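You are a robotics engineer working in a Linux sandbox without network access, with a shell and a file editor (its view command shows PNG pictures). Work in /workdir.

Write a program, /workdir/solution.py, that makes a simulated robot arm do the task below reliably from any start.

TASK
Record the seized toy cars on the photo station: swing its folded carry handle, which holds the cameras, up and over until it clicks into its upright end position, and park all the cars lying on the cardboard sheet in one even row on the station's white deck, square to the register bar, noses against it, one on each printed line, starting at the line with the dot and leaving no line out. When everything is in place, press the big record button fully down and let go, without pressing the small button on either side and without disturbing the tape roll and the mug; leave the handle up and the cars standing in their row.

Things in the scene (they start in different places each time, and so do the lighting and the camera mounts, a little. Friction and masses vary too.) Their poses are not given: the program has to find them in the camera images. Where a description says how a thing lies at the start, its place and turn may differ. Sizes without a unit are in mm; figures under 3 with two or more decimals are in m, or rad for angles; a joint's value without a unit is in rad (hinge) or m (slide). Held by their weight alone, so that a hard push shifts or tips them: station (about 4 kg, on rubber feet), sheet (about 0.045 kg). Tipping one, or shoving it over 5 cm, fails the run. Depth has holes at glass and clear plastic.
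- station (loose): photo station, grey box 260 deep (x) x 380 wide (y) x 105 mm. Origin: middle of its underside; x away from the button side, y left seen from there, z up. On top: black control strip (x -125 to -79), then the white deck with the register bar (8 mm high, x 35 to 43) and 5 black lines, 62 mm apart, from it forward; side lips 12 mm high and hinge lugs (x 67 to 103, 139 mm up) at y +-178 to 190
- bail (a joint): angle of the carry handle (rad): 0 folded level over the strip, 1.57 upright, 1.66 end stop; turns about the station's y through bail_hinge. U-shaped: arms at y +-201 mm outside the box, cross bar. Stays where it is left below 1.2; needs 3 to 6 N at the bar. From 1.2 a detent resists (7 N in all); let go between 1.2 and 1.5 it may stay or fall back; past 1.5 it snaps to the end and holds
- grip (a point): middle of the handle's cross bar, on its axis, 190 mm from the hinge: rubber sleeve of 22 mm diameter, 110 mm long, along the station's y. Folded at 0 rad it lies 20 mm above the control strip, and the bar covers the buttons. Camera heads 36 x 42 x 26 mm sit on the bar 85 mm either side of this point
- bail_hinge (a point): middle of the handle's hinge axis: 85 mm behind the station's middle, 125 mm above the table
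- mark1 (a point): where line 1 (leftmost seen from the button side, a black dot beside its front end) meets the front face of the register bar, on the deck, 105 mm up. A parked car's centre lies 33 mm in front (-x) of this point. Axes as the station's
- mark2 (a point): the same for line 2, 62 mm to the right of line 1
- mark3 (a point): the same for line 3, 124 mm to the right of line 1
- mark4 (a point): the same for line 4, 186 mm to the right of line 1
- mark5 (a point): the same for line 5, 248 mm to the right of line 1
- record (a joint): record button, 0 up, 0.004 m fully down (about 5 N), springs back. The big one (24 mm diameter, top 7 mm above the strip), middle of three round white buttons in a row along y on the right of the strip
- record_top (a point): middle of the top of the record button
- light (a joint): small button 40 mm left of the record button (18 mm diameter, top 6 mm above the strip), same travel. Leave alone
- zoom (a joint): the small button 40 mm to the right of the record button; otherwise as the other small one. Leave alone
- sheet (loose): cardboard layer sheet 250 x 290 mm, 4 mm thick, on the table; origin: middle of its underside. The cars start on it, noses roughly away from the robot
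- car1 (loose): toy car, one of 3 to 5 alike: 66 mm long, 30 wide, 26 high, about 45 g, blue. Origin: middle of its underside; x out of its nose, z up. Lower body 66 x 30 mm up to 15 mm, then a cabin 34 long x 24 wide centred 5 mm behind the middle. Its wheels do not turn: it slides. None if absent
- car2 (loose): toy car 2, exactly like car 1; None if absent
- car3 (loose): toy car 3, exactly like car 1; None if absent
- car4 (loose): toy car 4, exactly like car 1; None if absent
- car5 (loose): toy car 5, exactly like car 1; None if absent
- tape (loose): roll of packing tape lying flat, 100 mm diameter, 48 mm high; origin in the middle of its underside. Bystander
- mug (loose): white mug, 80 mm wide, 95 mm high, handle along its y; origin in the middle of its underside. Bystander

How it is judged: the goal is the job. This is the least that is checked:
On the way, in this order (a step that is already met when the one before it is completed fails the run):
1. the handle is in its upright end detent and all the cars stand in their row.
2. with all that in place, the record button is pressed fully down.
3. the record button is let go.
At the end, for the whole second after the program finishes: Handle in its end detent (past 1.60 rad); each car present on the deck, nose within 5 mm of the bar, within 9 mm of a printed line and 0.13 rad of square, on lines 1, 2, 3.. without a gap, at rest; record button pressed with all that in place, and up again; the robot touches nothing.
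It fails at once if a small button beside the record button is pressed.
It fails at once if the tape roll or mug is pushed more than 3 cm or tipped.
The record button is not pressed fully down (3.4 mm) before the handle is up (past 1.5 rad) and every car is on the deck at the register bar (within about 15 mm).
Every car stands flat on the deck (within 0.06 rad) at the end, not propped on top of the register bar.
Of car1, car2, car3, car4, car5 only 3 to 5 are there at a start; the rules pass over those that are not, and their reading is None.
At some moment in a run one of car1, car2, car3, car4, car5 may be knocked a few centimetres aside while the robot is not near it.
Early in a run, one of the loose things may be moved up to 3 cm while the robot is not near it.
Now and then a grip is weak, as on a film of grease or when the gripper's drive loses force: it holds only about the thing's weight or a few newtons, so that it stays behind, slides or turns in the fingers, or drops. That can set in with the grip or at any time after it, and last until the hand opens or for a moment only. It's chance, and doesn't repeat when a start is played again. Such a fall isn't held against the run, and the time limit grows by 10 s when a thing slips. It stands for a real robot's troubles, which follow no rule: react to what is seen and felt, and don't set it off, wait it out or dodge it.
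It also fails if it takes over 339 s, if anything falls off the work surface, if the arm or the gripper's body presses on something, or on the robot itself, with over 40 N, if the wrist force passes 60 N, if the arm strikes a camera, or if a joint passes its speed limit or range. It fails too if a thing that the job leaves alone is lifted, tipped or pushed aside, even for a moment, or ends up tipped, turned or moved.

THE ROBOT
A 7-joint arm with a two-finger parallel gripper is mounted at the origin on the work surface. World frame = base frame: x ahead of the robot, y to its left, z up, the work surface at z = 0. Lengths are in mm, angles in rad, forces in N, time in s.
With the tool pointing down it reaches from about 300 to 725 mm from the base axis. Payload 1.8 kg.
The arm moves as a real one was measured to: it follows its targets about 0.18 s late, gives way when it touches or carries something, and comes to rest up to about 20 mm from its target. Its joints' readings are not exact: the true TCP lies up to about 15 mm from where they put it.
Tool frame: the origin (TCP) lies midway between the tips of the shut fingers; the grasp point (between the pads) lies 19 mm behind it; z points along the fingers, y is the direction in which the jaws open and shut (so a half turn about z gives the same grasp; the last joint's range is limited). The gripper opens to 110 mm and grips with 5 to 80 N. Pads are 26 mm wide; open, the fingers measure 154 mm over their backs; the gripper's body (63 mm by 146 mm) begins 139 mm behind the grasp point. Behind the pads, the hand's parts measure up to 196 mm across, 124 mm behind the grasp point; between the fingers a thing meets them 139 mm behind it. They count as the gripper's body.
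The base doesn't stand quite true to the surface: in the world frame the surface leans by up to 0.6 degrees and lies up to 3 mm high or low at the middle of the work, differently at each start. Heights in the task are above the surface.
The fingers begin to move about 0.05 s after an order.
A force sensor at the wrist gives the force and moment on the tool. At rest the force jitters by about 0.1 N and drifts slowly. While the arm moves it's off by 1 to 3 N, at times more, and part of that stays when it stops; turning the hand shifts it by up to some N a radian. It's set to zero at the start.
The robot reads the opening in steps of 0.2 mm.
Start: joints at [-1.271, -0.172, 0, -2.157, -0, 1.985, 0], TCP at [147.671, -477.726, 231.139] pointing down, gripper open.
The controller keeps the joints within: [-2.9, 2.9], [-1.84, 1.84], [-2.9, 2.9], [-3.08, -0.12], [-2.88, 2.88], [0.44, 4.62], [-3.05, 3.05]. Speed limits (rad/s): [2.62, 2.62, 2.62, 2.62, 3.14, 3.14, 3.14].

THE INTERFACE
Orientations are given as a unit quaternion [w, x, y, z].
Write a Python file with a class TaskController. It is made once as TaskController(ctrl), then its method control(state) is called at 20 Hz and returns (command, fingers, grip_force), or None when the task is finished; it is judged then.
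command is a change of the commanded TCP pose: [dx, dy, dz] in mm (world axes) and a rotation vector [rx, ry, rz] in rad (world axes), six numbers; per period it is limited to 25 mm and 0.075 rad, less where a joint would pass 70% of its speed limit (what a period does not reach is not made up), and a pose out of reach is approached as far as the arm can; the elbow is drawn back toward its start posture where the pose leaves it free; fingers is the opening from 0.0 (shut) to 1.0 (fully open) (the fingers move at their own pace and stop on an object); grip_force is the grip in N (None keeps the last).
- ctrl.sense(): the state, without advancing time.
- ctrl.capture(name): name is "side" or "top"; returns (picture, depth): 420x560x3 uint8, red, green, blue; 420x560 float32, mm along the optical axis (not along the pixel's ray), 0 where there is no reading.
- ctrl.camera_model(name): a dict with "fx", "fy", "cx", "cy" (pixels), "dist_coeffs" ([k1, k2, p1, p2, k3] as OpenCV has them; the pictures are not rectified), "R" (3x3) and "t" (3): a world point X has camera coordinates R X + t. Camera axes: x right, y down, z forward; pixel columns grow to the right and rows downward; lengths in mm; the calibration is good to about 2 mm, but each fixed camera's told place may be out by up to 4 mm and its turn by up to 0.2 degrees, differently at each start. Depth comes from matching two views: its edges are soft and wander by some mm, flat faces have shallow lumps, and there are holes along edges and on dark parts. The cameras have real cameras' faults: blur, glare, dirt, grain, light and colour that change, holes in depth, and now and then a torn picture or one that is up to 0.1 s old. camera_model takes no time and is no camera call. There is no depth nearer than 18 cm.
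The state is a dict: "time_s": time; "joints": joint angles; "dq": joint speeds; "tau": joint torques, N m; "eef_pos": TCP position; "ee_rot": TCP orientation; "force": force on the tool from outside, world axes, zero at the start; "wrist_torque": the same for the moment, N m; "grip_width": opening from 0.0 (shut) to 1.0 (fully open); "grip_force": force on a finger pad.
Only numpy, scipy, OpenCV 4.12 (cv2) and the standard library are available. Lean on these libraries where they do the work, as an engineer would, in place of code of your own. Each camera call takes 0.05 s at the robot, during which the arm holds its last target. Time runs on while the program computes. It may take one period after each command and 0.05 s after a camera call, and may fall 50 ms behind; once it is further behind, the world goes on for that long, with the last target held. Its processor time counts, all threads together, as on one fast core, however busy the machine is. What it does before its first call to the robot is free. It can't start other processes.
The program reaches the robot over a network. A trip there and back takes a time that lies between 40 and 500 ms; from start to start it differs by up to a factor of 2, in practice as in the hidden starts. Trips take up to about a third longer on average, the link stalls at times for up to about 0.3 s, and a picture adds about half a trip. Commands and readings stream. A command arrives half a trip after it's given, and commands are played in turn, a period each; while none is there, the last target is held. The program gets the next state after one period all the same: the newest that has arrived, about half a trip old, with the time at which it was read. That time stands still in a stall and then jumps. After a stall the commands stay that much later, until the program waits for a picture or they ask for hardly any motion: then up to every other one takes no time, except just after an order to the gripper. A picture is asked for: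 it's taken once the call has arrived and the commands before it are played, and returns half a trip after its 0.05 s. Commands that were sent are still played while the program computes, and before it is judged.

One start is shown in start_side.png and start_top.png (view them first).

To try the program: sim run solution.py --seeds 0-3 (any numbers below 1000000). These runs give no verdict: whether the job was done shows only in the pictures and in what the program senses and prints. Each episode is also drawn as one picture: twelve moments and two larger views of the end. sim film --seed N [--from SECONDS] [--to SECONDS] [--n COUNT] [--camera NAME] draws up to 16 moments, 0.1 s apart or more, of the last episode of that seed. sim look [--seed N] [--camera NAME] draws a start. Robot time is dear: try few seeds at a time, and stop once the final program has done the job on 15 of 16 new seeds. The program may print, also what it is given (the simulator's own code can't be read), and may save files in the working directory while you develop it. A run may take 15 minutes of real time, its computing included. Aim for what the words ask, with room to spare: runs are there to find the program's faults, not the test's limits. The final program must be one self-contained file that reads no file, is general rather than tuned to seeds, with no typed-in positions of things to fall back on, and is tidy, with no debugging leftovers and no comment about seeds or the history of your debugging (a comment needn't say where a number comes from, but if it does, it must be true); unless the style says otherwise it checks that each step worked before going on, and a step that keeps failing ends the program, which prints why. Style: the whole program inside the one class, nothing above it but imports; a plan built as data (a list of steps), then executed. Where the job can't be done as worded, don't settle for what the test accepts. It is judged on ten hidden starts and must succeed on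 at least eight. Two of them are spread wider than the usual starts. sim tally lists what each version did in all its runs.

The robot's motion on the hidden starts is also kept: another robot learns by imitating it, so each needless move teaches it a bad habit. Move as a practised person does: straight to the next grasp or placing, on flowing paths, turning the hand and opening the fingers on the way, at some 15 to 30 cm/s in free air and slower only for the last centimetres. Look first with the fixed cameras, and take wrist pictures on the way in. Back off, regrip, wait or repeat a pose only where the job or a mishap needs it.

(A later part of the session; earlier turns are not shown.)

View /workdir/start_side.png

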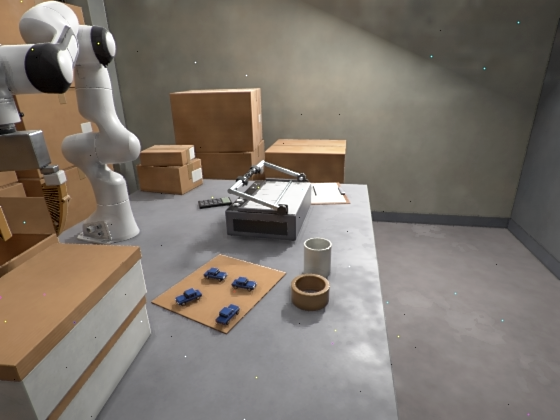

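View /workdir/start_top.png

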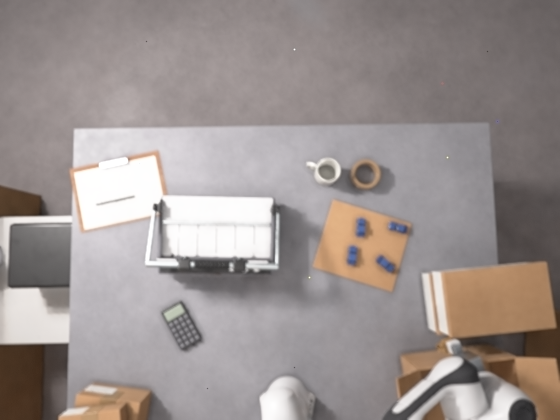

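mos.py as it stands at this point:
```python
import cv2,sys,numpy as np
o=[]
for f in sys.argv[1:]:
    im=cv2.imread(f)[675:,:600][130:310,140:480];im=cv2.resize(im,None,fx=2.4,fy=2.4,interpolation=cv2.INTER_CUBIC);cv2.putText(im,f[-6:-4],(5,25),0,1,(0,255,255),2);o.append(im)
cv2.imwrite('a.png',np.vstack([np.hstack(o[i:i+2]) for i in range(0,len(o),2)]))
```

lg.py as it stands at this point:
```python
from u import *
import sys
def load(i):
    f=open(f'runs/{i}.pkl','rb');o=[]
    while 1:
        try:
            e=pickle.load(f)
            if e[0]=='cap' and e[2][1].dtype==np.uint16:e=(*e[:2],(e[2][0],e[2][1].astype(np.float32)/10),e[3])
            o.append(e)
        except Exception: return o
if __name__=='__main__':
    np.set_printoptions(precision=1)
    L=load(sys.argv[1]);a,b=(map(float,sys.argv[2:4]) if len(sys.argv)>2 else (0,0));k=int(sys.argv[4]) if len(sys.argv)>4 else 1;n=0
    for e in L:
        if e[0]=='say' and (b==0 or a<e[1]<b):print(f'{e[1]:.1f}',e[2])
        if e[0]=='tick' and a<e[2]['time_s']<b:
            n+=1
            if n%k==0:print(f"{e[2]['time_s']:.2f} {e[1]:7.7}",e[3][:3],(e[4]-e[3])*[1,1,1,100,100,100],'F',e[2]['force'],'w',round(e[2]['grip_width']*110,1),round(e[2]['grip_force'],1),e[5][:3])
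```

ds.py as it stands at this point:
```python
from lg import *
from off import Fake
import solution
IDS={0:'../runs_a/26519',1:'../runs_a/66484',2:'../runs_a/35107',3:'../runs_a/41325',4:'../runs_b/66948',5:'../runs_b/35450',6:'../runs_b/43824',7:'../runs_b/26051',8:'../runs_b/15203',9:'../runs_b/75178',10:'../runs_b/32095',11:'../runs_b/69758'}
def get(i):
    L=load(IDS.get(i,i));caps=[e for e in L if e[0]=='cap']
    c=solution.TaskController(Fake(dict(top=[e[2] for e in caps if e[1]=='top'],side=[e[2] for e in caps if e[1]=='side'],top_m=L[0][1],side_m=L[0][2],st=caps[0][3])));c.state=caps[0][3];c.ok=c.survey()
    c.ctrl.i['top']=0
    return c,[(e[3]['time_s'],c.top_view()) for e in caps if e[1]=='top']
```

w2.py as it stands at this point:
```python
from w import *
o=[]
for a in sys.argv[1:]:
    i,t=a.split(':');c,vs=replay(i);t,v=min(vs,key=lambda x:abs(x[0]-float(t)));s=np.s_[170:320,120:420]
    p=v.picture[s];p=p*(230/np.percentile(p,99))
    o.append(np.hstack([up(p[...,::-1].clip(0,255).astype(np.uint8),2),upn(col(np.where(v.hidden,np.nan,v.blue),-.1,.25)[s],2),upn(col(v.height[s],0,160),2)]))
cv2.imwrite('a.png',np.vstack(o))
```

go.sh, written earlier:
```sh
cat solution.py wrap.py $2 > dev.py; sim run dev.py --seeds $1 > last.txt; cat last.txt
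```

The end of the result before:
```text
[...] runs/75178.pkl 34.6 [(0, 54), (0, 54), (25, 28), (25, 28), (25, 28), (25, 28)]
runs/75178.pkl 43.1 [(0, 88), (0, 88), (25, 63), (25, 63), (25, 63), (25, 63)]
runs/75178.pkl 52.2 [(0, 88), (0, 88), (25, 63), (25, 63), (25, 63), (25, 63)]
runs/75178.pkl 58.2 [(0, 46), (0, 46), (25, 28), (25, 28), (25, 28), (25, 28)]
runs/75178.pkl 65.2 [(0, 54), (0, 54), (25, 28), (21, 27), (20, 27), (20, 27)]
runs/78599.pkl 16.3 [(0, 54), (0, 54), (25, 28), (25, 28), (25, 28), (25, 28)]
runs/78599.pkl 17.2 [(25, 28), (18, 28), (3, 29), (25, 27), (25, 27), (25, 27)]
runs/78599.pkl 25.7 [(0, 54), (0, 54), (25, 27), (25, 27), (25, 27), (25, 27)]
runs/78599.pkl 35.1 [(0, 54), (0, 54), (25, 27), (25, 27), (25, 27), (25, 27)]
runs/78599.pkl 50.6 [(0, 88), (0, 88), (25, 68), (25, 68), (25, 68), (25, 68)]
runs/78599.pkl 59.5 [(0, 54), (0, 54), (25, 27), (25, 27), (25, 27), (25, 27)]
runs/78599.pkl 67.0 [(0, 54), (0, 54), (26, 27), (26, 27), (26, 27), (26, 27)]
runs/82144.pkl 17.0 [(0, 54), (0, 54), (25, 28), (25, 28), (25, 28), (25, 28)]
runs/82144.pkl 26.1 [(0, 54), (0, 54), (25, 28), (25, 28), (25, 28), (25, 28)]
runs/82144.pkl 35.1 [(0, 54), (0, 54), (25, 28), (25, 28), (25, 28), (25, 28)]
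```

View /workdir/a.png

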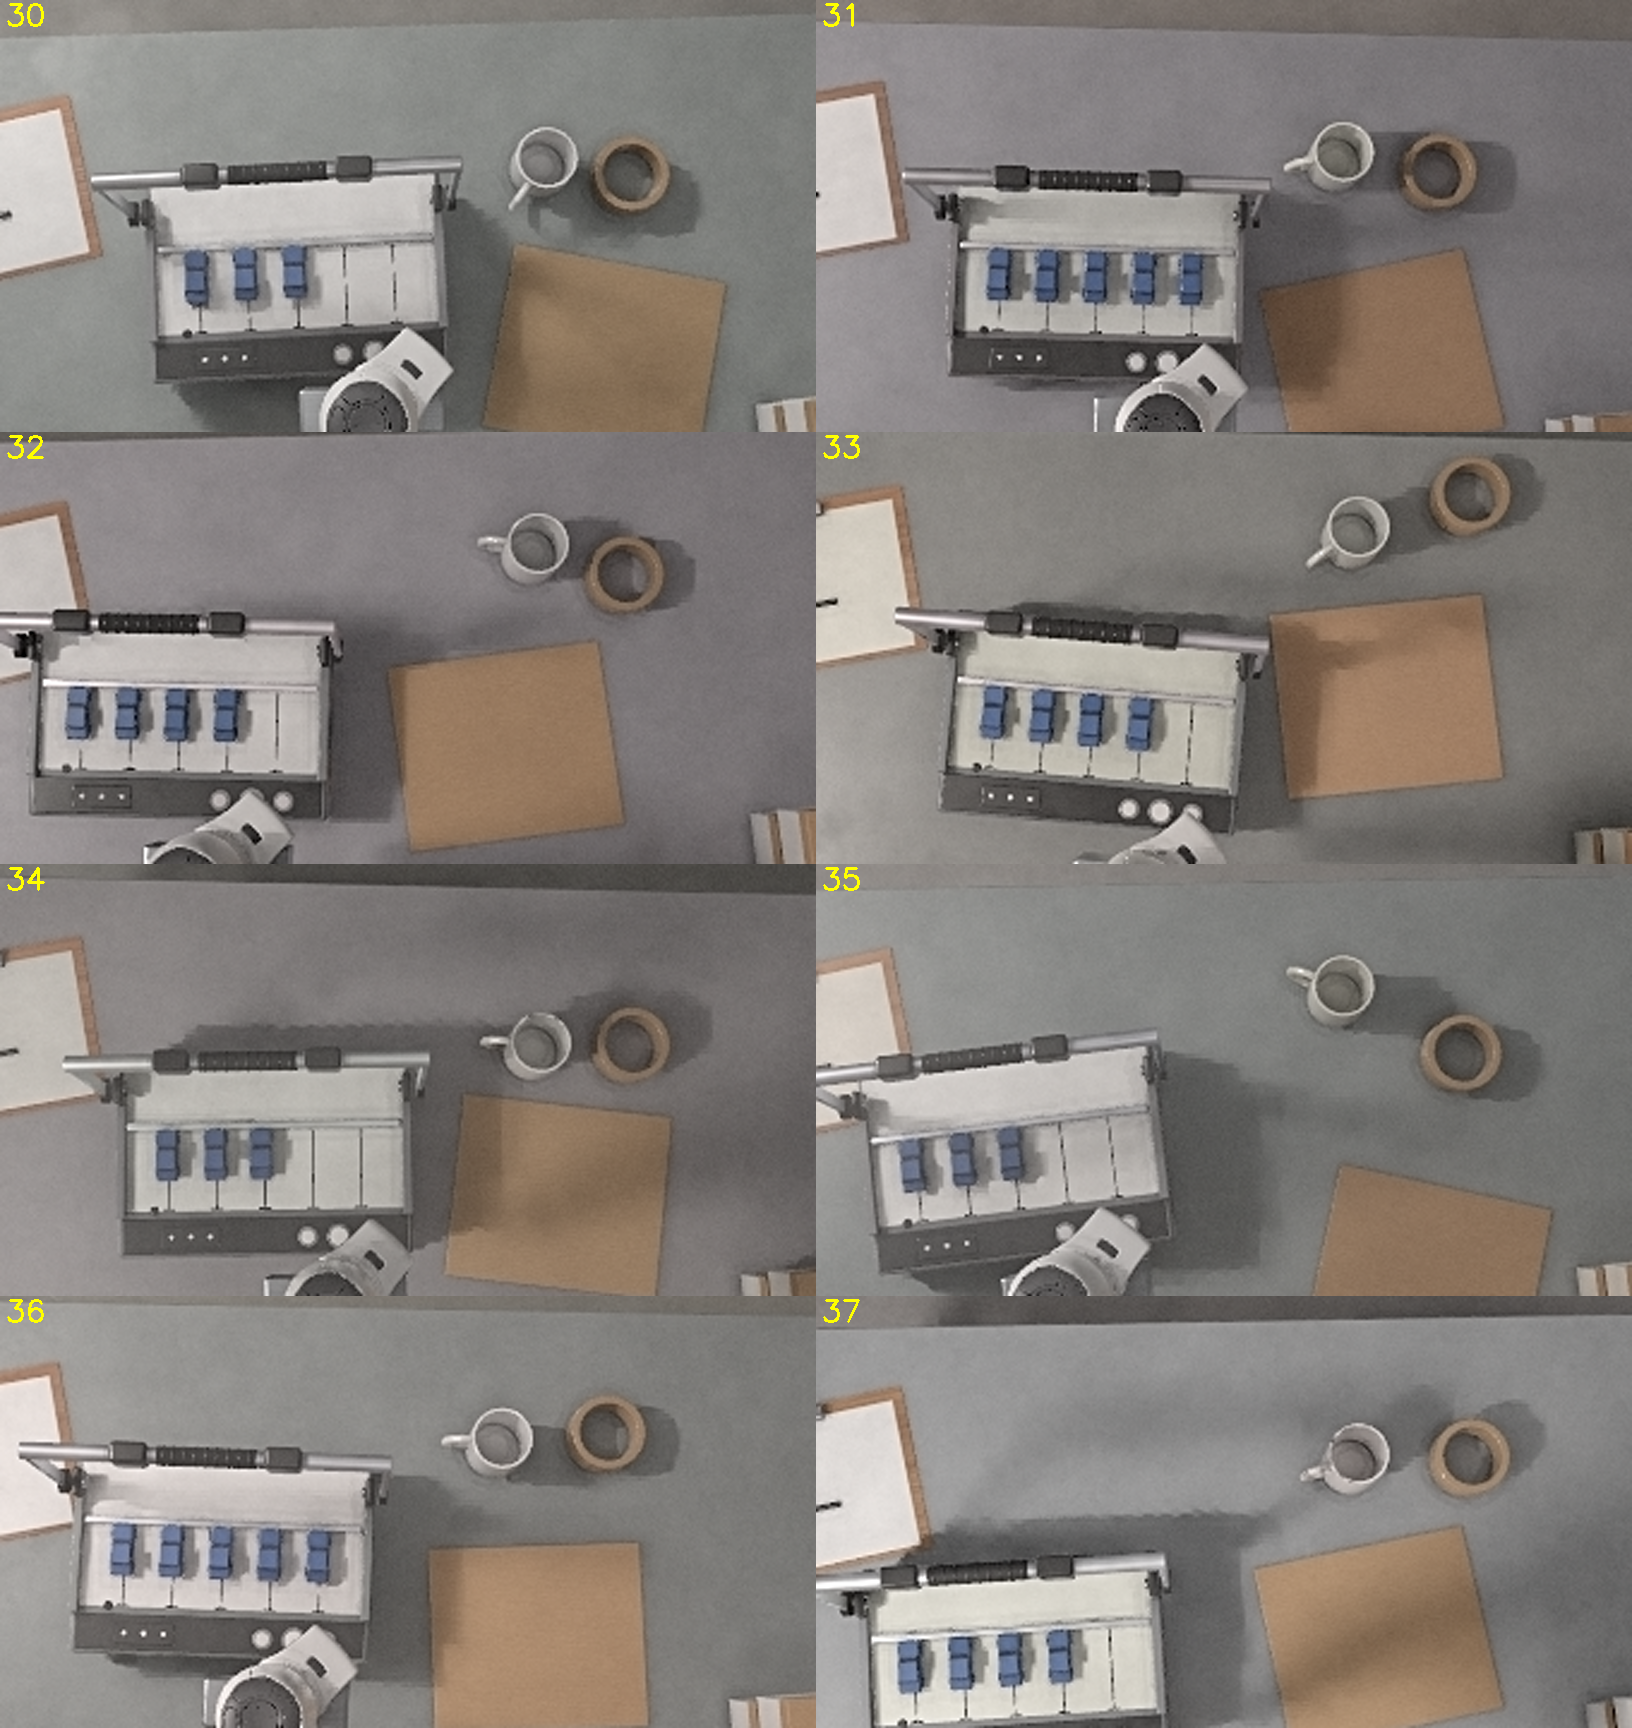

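```bash
cd /workdir && sim run solution.py --seeds 38-45 | grep -v 'printed:' | tee last.txt; python3 mos.py $(grep -o '/workdir/pics/.*png' last.txt)
```

View /workdir/a.png

```text
seed 38: ran (63.79 s, 0.85 s of it while the program computed)
  peaks (forces smoothed over 0.04 s; joint_speed as a share of its limit): {'wrist_N': 13.92, 'joint_speed': 0.51}
    Done: handle at 1.63 rad, record pressed, 5 cars parked within 0.9 mm of the bar, 3.5 mm of their lines and 0.01 rad of square.
seed 39: ran (4.48 s, 0.38 s of it while the program computed)
  peaks (forces smoothed over 0.04 s; joint_speed as a share of its limit): {'wrist_N': 0.04, 'joint_speed': 0.0}
    Giving up: the station, its handle and 3 to 5 cars were not found in the pictures.
seed 40: ran (74.75 s, 0.89 s of it while the program computed)
  peaks (forces smoothed over 0.04 s; joint_speed as a share of its limit): {'wrist_N': 13.68, 'joint_speed': 0.34}
    17.2 s: the grip gave way; gripping again.
    47.7 s: the grip gave way; gripping again.
    59.5 s: the grip gave way; gripping again.
    Done: handle at 1.62 rad, record pressed, 5 cars parked within 0.8 mm of the bar, 1.7 mm of their lines and 0.01 rad of square.
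seed 41: ran (56.52 s, 0.53 s of it while the program computed)
  peaks (forces smoothed over 0.04 s; joint_speed as a share of its limit): {'wrist_N': 14.71, 'joint_speed': 0.37}
    Done: handle at 1.61 rad, record pressed, 4 cars parked within 0.7 mm of the bar, 1.1 mm of their lines and 0.03 rad of square.
seed 42: ran (56.13 s, 0.53 s of it while the program computed)
  peaks (forces smoothed over 0.04 s; joint_speed as a share of its limit): {'wrist_N': 14.73, 'joint_speed': 0.5}
    Done: handle at 1.61 rad, record pressed, 4 cars parked within 1.4 mm of the bar, 2.2 mm of their lines and 0.02 rad of square.
seed 43: ran (69.3 s, 0.9 s of it while the program computed)
  peaks (forces smoothed over 0.04 s; joint_speed as a share of its limit): {'wrist_N': 14.29, 'joint_speed': 0.43}
    55.8 s, park a car on line 5: a car had to be set down for another grip.
    Done: handle at 1.62 rad, record pressed, 5 cars parked within 1.2 mm of the bar, 2.6 mm of their lines and 0.02 rad of square.
seed 44: ran (81.55 s, 1.27 s of it while the program computed)
  peaks (forces smoothed over 0.04 s; joint_speed as a share of its limit): {'wrist_N': 14.49, 'joint_speed': 0.42}
    57.6 s, check the row: the row is not in order.
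    66.2 s, check the row: the row is not in order.
    Done: handle at 1.63 rad, record pressed, 3 cars parked within 1.3 mm of the bar, 1.7 mm of their lines and 0.02 rad of square.
seed 45: ran (87.38 s, 0.82 s of it while the program computed)
  peaks (forces smoothed over 0.04 s; joint_speed as a share of its limit): {'wrist_N': 13.72, 'joint_speed': 0.52}
    45.0 s, withdraw: the row was disturbed.
    49.6 s, park a car on line 2: the fingers met something on the way down.
    54.6 s, park a car on line 2: the fingers met something on the way down.
    59.9 s, park a car on line 2: the fingers met something on the way down.
    65.1 s, park a car on line 2: the fingers met something on the way down.
    70.3 s, park a car on line 2: the fingers met something on the way down.
    75.5 s, park a car on line 2: the fingers met something on the way down.
    80.7 s, park a car on line 2: the fingers met something on the way down.
    86.0 s, park a car on line 2: the fingers met something on the way down.
    Giving up: could not park a car on line 2: the fingers met something on the way down.
seed 38 drawn, picture: /workdir/pics/film_70_38.png
seed 40 drawn, picture: /workdir/pics/film_70_40.png
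seed 41 drawn, picture: /workdir/pics/film_70_41.png
seed 42 drawn, picture: /workdir/pics/film_70_42.png
seed 43 drawn, picture: /workdir/pics/film_70_43.png
seed 44 drawn, picture: /workdir/pics/film_70_44.png
seed 45 drawn, picture: /workdir/pics/film_70_45.png
8 run
Traceback (most recent call last):
  File "/workdir/mos.py", line 5, in <module>
    cv2.imwrite('a.png',np.vstack([np.hstack(o[i:i+2]) for i in range(0,len(o),2)]))
                        ~~~~~~~~~^^^^^^^^^^^^^^^^^^^^^^^^^^^^^^^^^^^^^^^^^^^^^^^^^^
ValueError: all the input array dimensions except for the concatenation axis must match exactly, but along dimension 1, the array at index 0 has size 1632 and the array at index 3 has size 816
```

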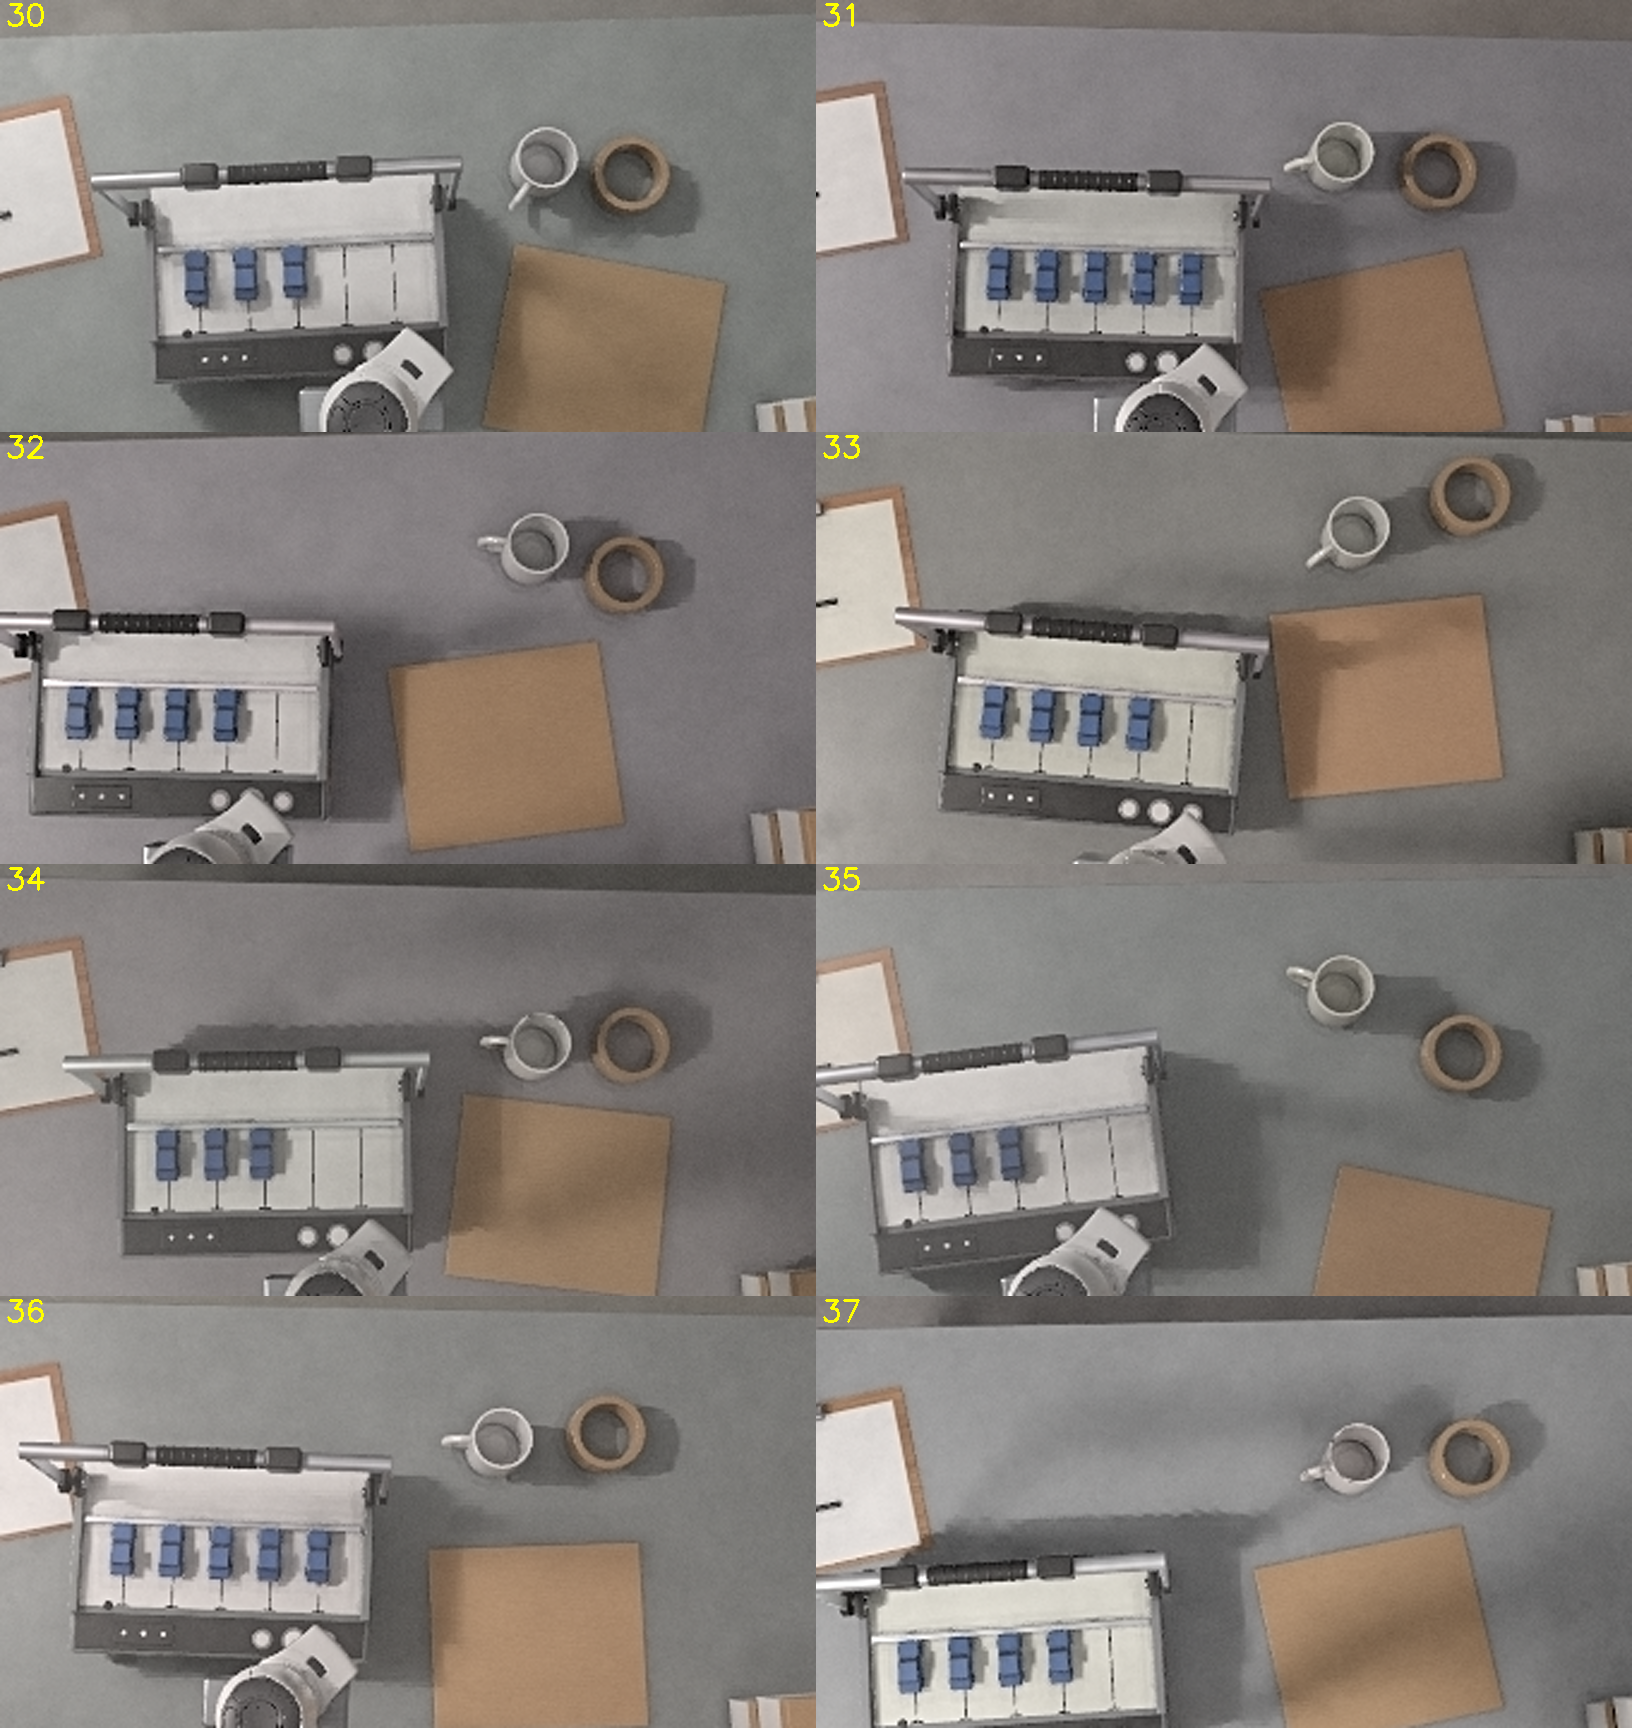

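```bash
cd /workdir && sed -i 's/^cv2.imwrite/if len(o)%2:o.append(o[0]*0)\ncv2.imwrite/' mos.py; sh go.sh 39,44,45 | grep -v drawn
```

View /workdir/pics/film_70_45.png

```text
seed 39: ran (4.63 s, 0.53 s of it while the program computed)
  peaks (forces smoothed over 0.04 s; joint_speed as a share of its limit): {'wrist_N': 0.04, 'joint_speed': 0.0}
  printed:
    ID 49678
    Giving up: the station, its handle and 3 to 5 cars were not found in the pictures.
seed 44: ran (68.4 s, 1.18 s of it while the program computed)
  peaks (forces smoothed over 0.04 s; joint_speed as a share of its limit): {'wrist_N': 14.39, 'joint_speed': 0.42}
  printed:
    ID 66928
    54.0 s, check the row: the row is not in order.
    Done: handle at 1.61 rad, record pressed, 3 cars parked within 1.1 mm of the bar, 1.5 mm of their lines and 0.02 rad of square.
seed 45: ran (75.53 s, 0.57 s of it while the program computed)
  peaks (forces smoothed over 0.04 s; joint_speed as a share of its limit): {'wrist_N': 14.63, 'joint_speed': 0.52}
  printed:
    ID 38827
    44.4 s, withdraw: the row was disturbed.
    52.8 s: the car came down on something; looking at the line.
    Done: handle at 1.64 rad, record pressed, 3 cars parked within 0.5 mm of the bar, 3.4 mm of their lines and 0.01 rad of square.
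3 run
```

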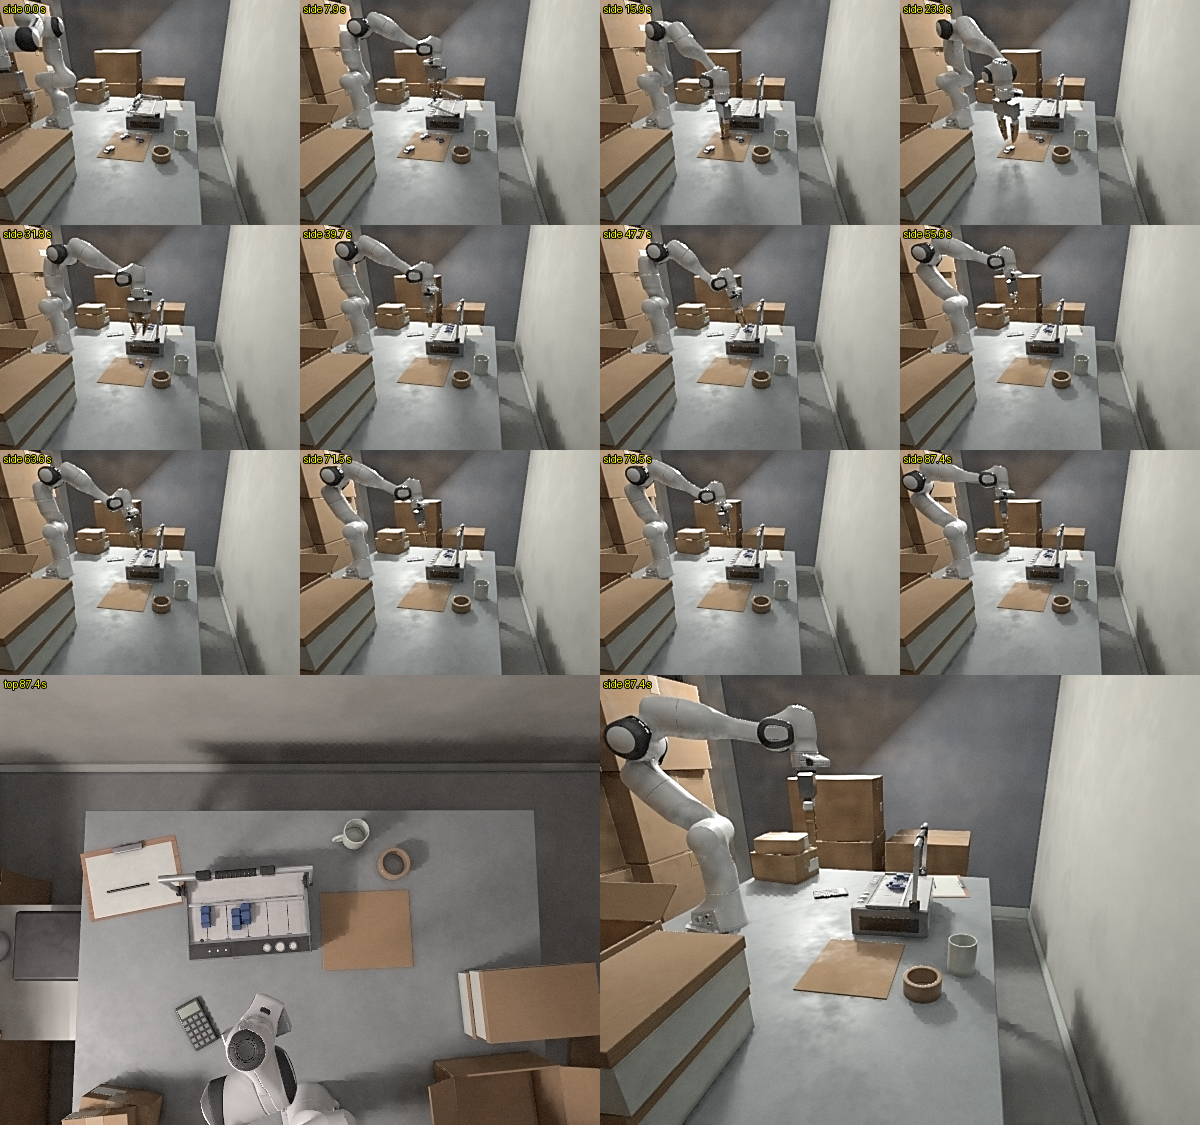

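```bash
cd /workdir && cp runs/*.pkl runs_c/; python3 lg.py 38827 | cut -c1-200 | awk '$1>42'; python3 lg.py 66928 | cut -c1-200; cat > d39.py <<'E'
from ds import *
c,vs=get('49678');print(c.ok,c.station,c.handle,c.counts_seen,[(x.pose,x.nose,x.faint) for x in c.cars]);s=c.shoot('side');print(c.fit_station(s,c.station))
E
python3 d39.py; python3 w2.py 49678:0 49678:3 66928:54 38827:44.4
```

View /workdir/a.png

```text
42.2 feel [ 0  0 -1] True [-102.8  -92.2  107.8] [-1.5 -0.3  7.8] 6.0
44.2 look [597.2 187.7   7. ] 1.64 True bias -3.2 L3[-1.2 -1.9  3.3]n1.6 L3[-13.5  24.2   1.9]n1.2 L1[ 0.2 -3.3 -2.9]n1.3
44.4 look [597.2 187.7   7. ] 1.65 True bias -3.2 L3[-1.5 -2.   2.4]n1.5 L3[-13.1  24.    0.4]n1.2 L1[ 0.1 -3.2 -3. ]n1.3
44.4 pick [574.2 210.2 113.6   4.2 -17.1   0. ] (0, -0.3, -12) 54 True -1.8
47.7 look [597.2 187.7   7. ] 1.65 True bias -3.2 L3[-13.1  24.    0.4]n1.2 L3[-1.5 -2.   2.4]n1.5 L1[ 0.1 -3.2 -3. ]n1.3
47.7 closed 20.2 25.019275086921198 [ 2.1  2.3 11.3 -0.4 -1.4  0.3] [-2.  -0.2 10.2]
55.2 look [597.2 187.7   7. ] 1.65 True bias -3.2 L1[-0.  -3.2 -1.8]n1.2 L3[ -0.4 -26.8  10.3]n1.4
60.4 feel [1.  0.1 0. ] True [ -7.8  67.4 125.2] [-6.3 -0.5 10.8] 20.2
60.4 feel [ 0  0 -1] True [ -7.8  67.4 125.2] [-6.3 -0.5 10.8] 20.2
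60.8 look [597.5 187.7   7. ] 1.65 True bias -3.2 L2[-0.3  0.   0. ]n1.2 L4[ -3.8  23.5 -13.6]n1.7 L1[-0.3 -3.1 -1.8]n1.2
60.8 pick [598.4 149.2 109.5  -3.8   0.    0. ] (0, 0, 0) 54 True 20.3
64.0 look [597.5 187.7   7. ] 1.65 True bias -3.2 L4[ -3.8  23.5 -13.6]n1.7 L2[-0.3  0.   0. ]n1.2 L1[-0.3 -3.1 -1.8]n1.2
64.0 closed 27.4 25.65466237894725 [ 1.2  0.4 -2.9  0.  -0.1 -0.3] [-1.  -0.   3.8]
67.2 feel [1.  0.1 0. ] True [  4.3   5.  108. ] [-2.9 -0.3 -0.2] 27.4
67.3 feel [ 0  0 -1] True [  4.4   4.9 107.2] [-4.1 -0.5  2.5] 27.4
67.7 look [597.5 187.7   7. ] 1.65 True bias -3.2 L3[0. 0. 0.]n1.7 L2[-0.3  0.   0. ]n1.2 L1[-0.3 -3.1 -1.8]n1.2
69.8 look [597.5 187.7   7. ] 1.65 True bias -1.6 L3[0.6 1.3 0.2]n1.5 L2[0.5 3.4 1.5]n1.4 L1[-0.1 -3.4 -1.5]n1.2
71.3 look [597.5 187.7   7. ] 1.65 True bias -1.6 L2[0.4 3.3 1.4]n1.4 L3[ 0.3  1.2 -0.1]n1.4 L1[-0.1 -3.4 -1.6]n1.2
72.2 feel [ 0  0 -1] True [-102.8  -93.8  107.9] [-1.9 -0.3  7.6] 6.0
74.2 look [597.5 187.7   7. ] 1.64 True bias -1.6 L2[0.5 3.4 1.2]n1.5 L3[ 0.4  1.3 -0.3]n1.4 L1[-0.2 -3.4 -1.3]n1.2
1.0 survey [515.8 216.7  11. ] 0.037324026322611725 lag 6 [ 420.9 -328.8  126.9]n1.8 [ 450.7 -414.   173. ]n1.6 [ 549.1 -322.5  306.4]n1.1
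5.4 sight [-6.5 10.1 -5.2 -1.5  2.8 -1. ] [ 1.8  1.9  1.6 -2.4 34.6  1.7 -1.4 -2.2  1.3 -3.6] [515.8 216.7  11. ]
7.4 closed 19.2 24.995585549622774 [ 0.1 -0.1 -0.7  0.   0.  -0. ] [-0.2  0.1 -0.2]
11.6 look [515.8 216.7  11. ] 1.6 False bias -1.5 [ 421.1 -328.6  127.1]n1.7 [ 450.5 -413.8  172.8]n1.7 [ 549.2 -322.   307.2]n0.9
11.6 pick [ 421.1 -328.6    8.5  -52.6    0.     0. ] (3.141592653589793, 0, 0) 54 True 20.6
15.6 sight [ 0.2  4.8 -0.9  0.2  1.3 -0.2] [ 3.1  2.1  2.6 -5.1 36.3 -8.8 -2.4  1.3  1.5 -2.4] [515.8 216.7  11. ]
17.4 look [517.3 217.   11.1] 1.6 True bias -1.5 [ 421.1 -328.6  127.1]n1.7 [ 549.3 -322.5  307.6]n1.0 [ 450.5 -413.8  172.8]n1.7
17.4 closed 27.6 25.00021129846573 [-0.8  1.2 -0.6 -0.   0.   0.1] [-0.6  0.5  3.9]
22.9 feel [1.  0.1 0. ] True [ -0.4 124.3 109.1] [-2.9 -1.   0.1] 27.6
23.0 feel [ 0  0 -1] True [ -0.4 124.4 108.8] [-3.9 -1.4  3. ] 27.6
23.4 look [516.8 217.   11.1] 1.6 True bias -1.5 L1[ 0.5 -0.1  0. ]n1.7 [ 450.3 -413.5  172.3]n1.7 [ 549.3 -322.1  306.8]n1.0
23.4 pick [ 549.3 -322.1    8.5  126.1    0.     0. ] (3.141592653589793, 0, 0) 54 True 60.1
28.2 look [517.3 217.   11.1] 1.6 True bias -3.8 [ 549.3 -322.1  306.8]n1.0 L1[ 0.6 -4.  -1.9]n1.7 [ 450.3 -413.5  172.3]n1.7
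28.2 closed 27.6 25.000356696546078 [-1.4  1.3 -0.6  0.1 -0.4 -0.2] [-0.6  0.1  2.8]
32.8 feel [1.  0.1 0. ] True [ -1.7  64.6 108.4] [-3.4 -1.   0.6] 27.6
32.8 feel [ 0  0 -1] True [ -1.7  64.6 108.4] [-3.4 -1.   0.6] 27.6
33.3 look [516.9 217.   11.1] 1.6 True bias -3.8 L2[ 0.4 -0.   0. ]n1.0 [ 450.4 -413.3  172.2]n1.6 L1[ 1.  -4.  -1.9]n1.7
33.3 pick [ 448.6 -413.1   12.6 -186.8  -17.1    0. ] (0, -0.3, 0) 54 True 16.6
40.7 look [517.3 217.   11.1] 1.6 True bias -3.8 [ 450.4 -413.3  172.2]n1.6 L1[  0.2 -27.7   0.7]n1.9 L1[ 0.2  6.5 -5.2]n1.8
40.7 closed 27.4 24.983549192547798 [-1.5  1.   1.4  0.1  0.  -0.1] [-0.  -0.2  2. ]
45.3 feel [1.  0.1 0. ] True [  2.8   3.2 115.7] [-5.1 -0.9  1.1] 27.4
45.3 feel [ 0  0 -1] True [  2.8   3.2 115.7] [-5.1 -0.9  1.1] 27.4
45.8 look [517.3 217.   11.1] 1.6 True bias -3.8 L3[0. 0. 0.]n1.6 L1[  0.2 -27.7   0.7]n1.9 L1[ 0.2  6.5 -5.2]n1.8
45.8 pick [508.8 313.  109.5   6.7   0.    0. ] (0, 0, 0) 46 True -1.5
48.3 look [516.8 217.   11.1] 1.6 True bias -3.5 L1[  0.7 -27.7   0.7]n1.9 L3[-1.   0.8 -0.8]n1.2 L1[ 0.7  6.5 -5.2]n1.8
48.3 closed 27.6 24.99857883900404 [ 0.1 -1.1 -0.2 -0.1 -0.8 -0.1] [-0.5 -0.2  1.6]
50.7 feel [1.  0.1 0. ] True [  3.1  65.9 109.7] [-2.6 -0.5 -0.2] 27.6
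50.8 feel [ 0  0 -1] True [  3.1  65.9 109.6] [-3.4 -0.6  1.6] 27.6
51.3 look [517.  217.   11.1] 1.6 True bias -3.5 L2[-0.2 -0.   0. ]n1.9 L3[-1.2  0.7 -0.8]n1.2 L1[ 0.5  6.5 -5.2]n1.8
53.7 look [517.  217.   11.1] 1.61 True bias -3.7 L3[1.  0.7 1.1]n1.5 L2[ 0.5 -0.6 -0. ]n1.8 L1[ 0.4 15.8  0.7]n1.8
54.0 look [517.  217.   11.1] 1.61 True bias -3.7 L3[0.9 0.7 0.7]n1.6 L2[ 0.5 -0.5 -0.1]n1.8 L1[ 0.3 15.8  0.3]n1.9
54.0 pick [503.8 356.2 109.5   6.5   0.    0. ] (0, 0, 0) 46 True 5.9
56.8 look [516.8 216.8  11.1] 1.61 True bias -3.7 L1[ 0.5 16.   0.3]n1.9 L3[ 0.1  1.1 -0.5]n1.6 L2[-0.6  0.2 -0.3]n1.7
56.8 closed 27.6 24.997781440615654 [-0.4  0.1 -0.9  0.1 -0.2  0. ] [-0.4 -0.5  0.7]
59.3 feel [1.  0.1 0. ] True [  3.4 127.1 109. ] [-3.9 -0.7  1.4] 27.6
59.3 feel [ 0  0 -1] True [  3.4 127.1 109. ] [-3.9 -0.7  1.4] 27.6
59.8 look [516.9 216.9  11.1] 1.61 True bias -3.7 L1[-0.1 -0.2  0. ]n1.9 L3[-0.6  1.1  1.1]n1.5 L2[-0.7  0.1 -0.3]n1.7
62.3 look [516.9 216.9  11.1] 1.61 True bias -4.1 L3[1.1 0.8 1.1]n1.6 L2[ 0.7 -0.3 -1.5]n1.7 L1[ 0.8 -1.5 -2.1]n1.8
64.0 look [516.9 216.9  11.1] 1.61 True bias -4.1 L3[ 1.   0.8 -0.1]n1.7 L2[ 1.  -0.3 -1.2]n1.7 L1[ 0.9 -1.6 -1.4]n1.8
64.9 feel [ 0  0 -1] True [-104.   -91.   107.2] [-3.  -1.1  9. ] 6.0
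67.0 look [516.9 216.9  11.1] 1.61 True bias -4.1 L3[1.1 0.7 0.9]n1.8 L2[ 0.9 -0.3 -1.2]n1.7 L1[ 0.9 -1.5 -1.8]n1.8
False [600.04 150.04  -0.04] 0.11232362662257023 [0, 0, 2, 2, 2, 2, 2, 2, 2, 2] [(array([ 474.2 , -120.  ,    0.33]), np.float64(1.2703310999903537), np.False_), (array([ 473.14, -317.43,    1.83]), np.float64(1.7618835717268646), np.False_)]
[602.97 152.51  -0.05]
```

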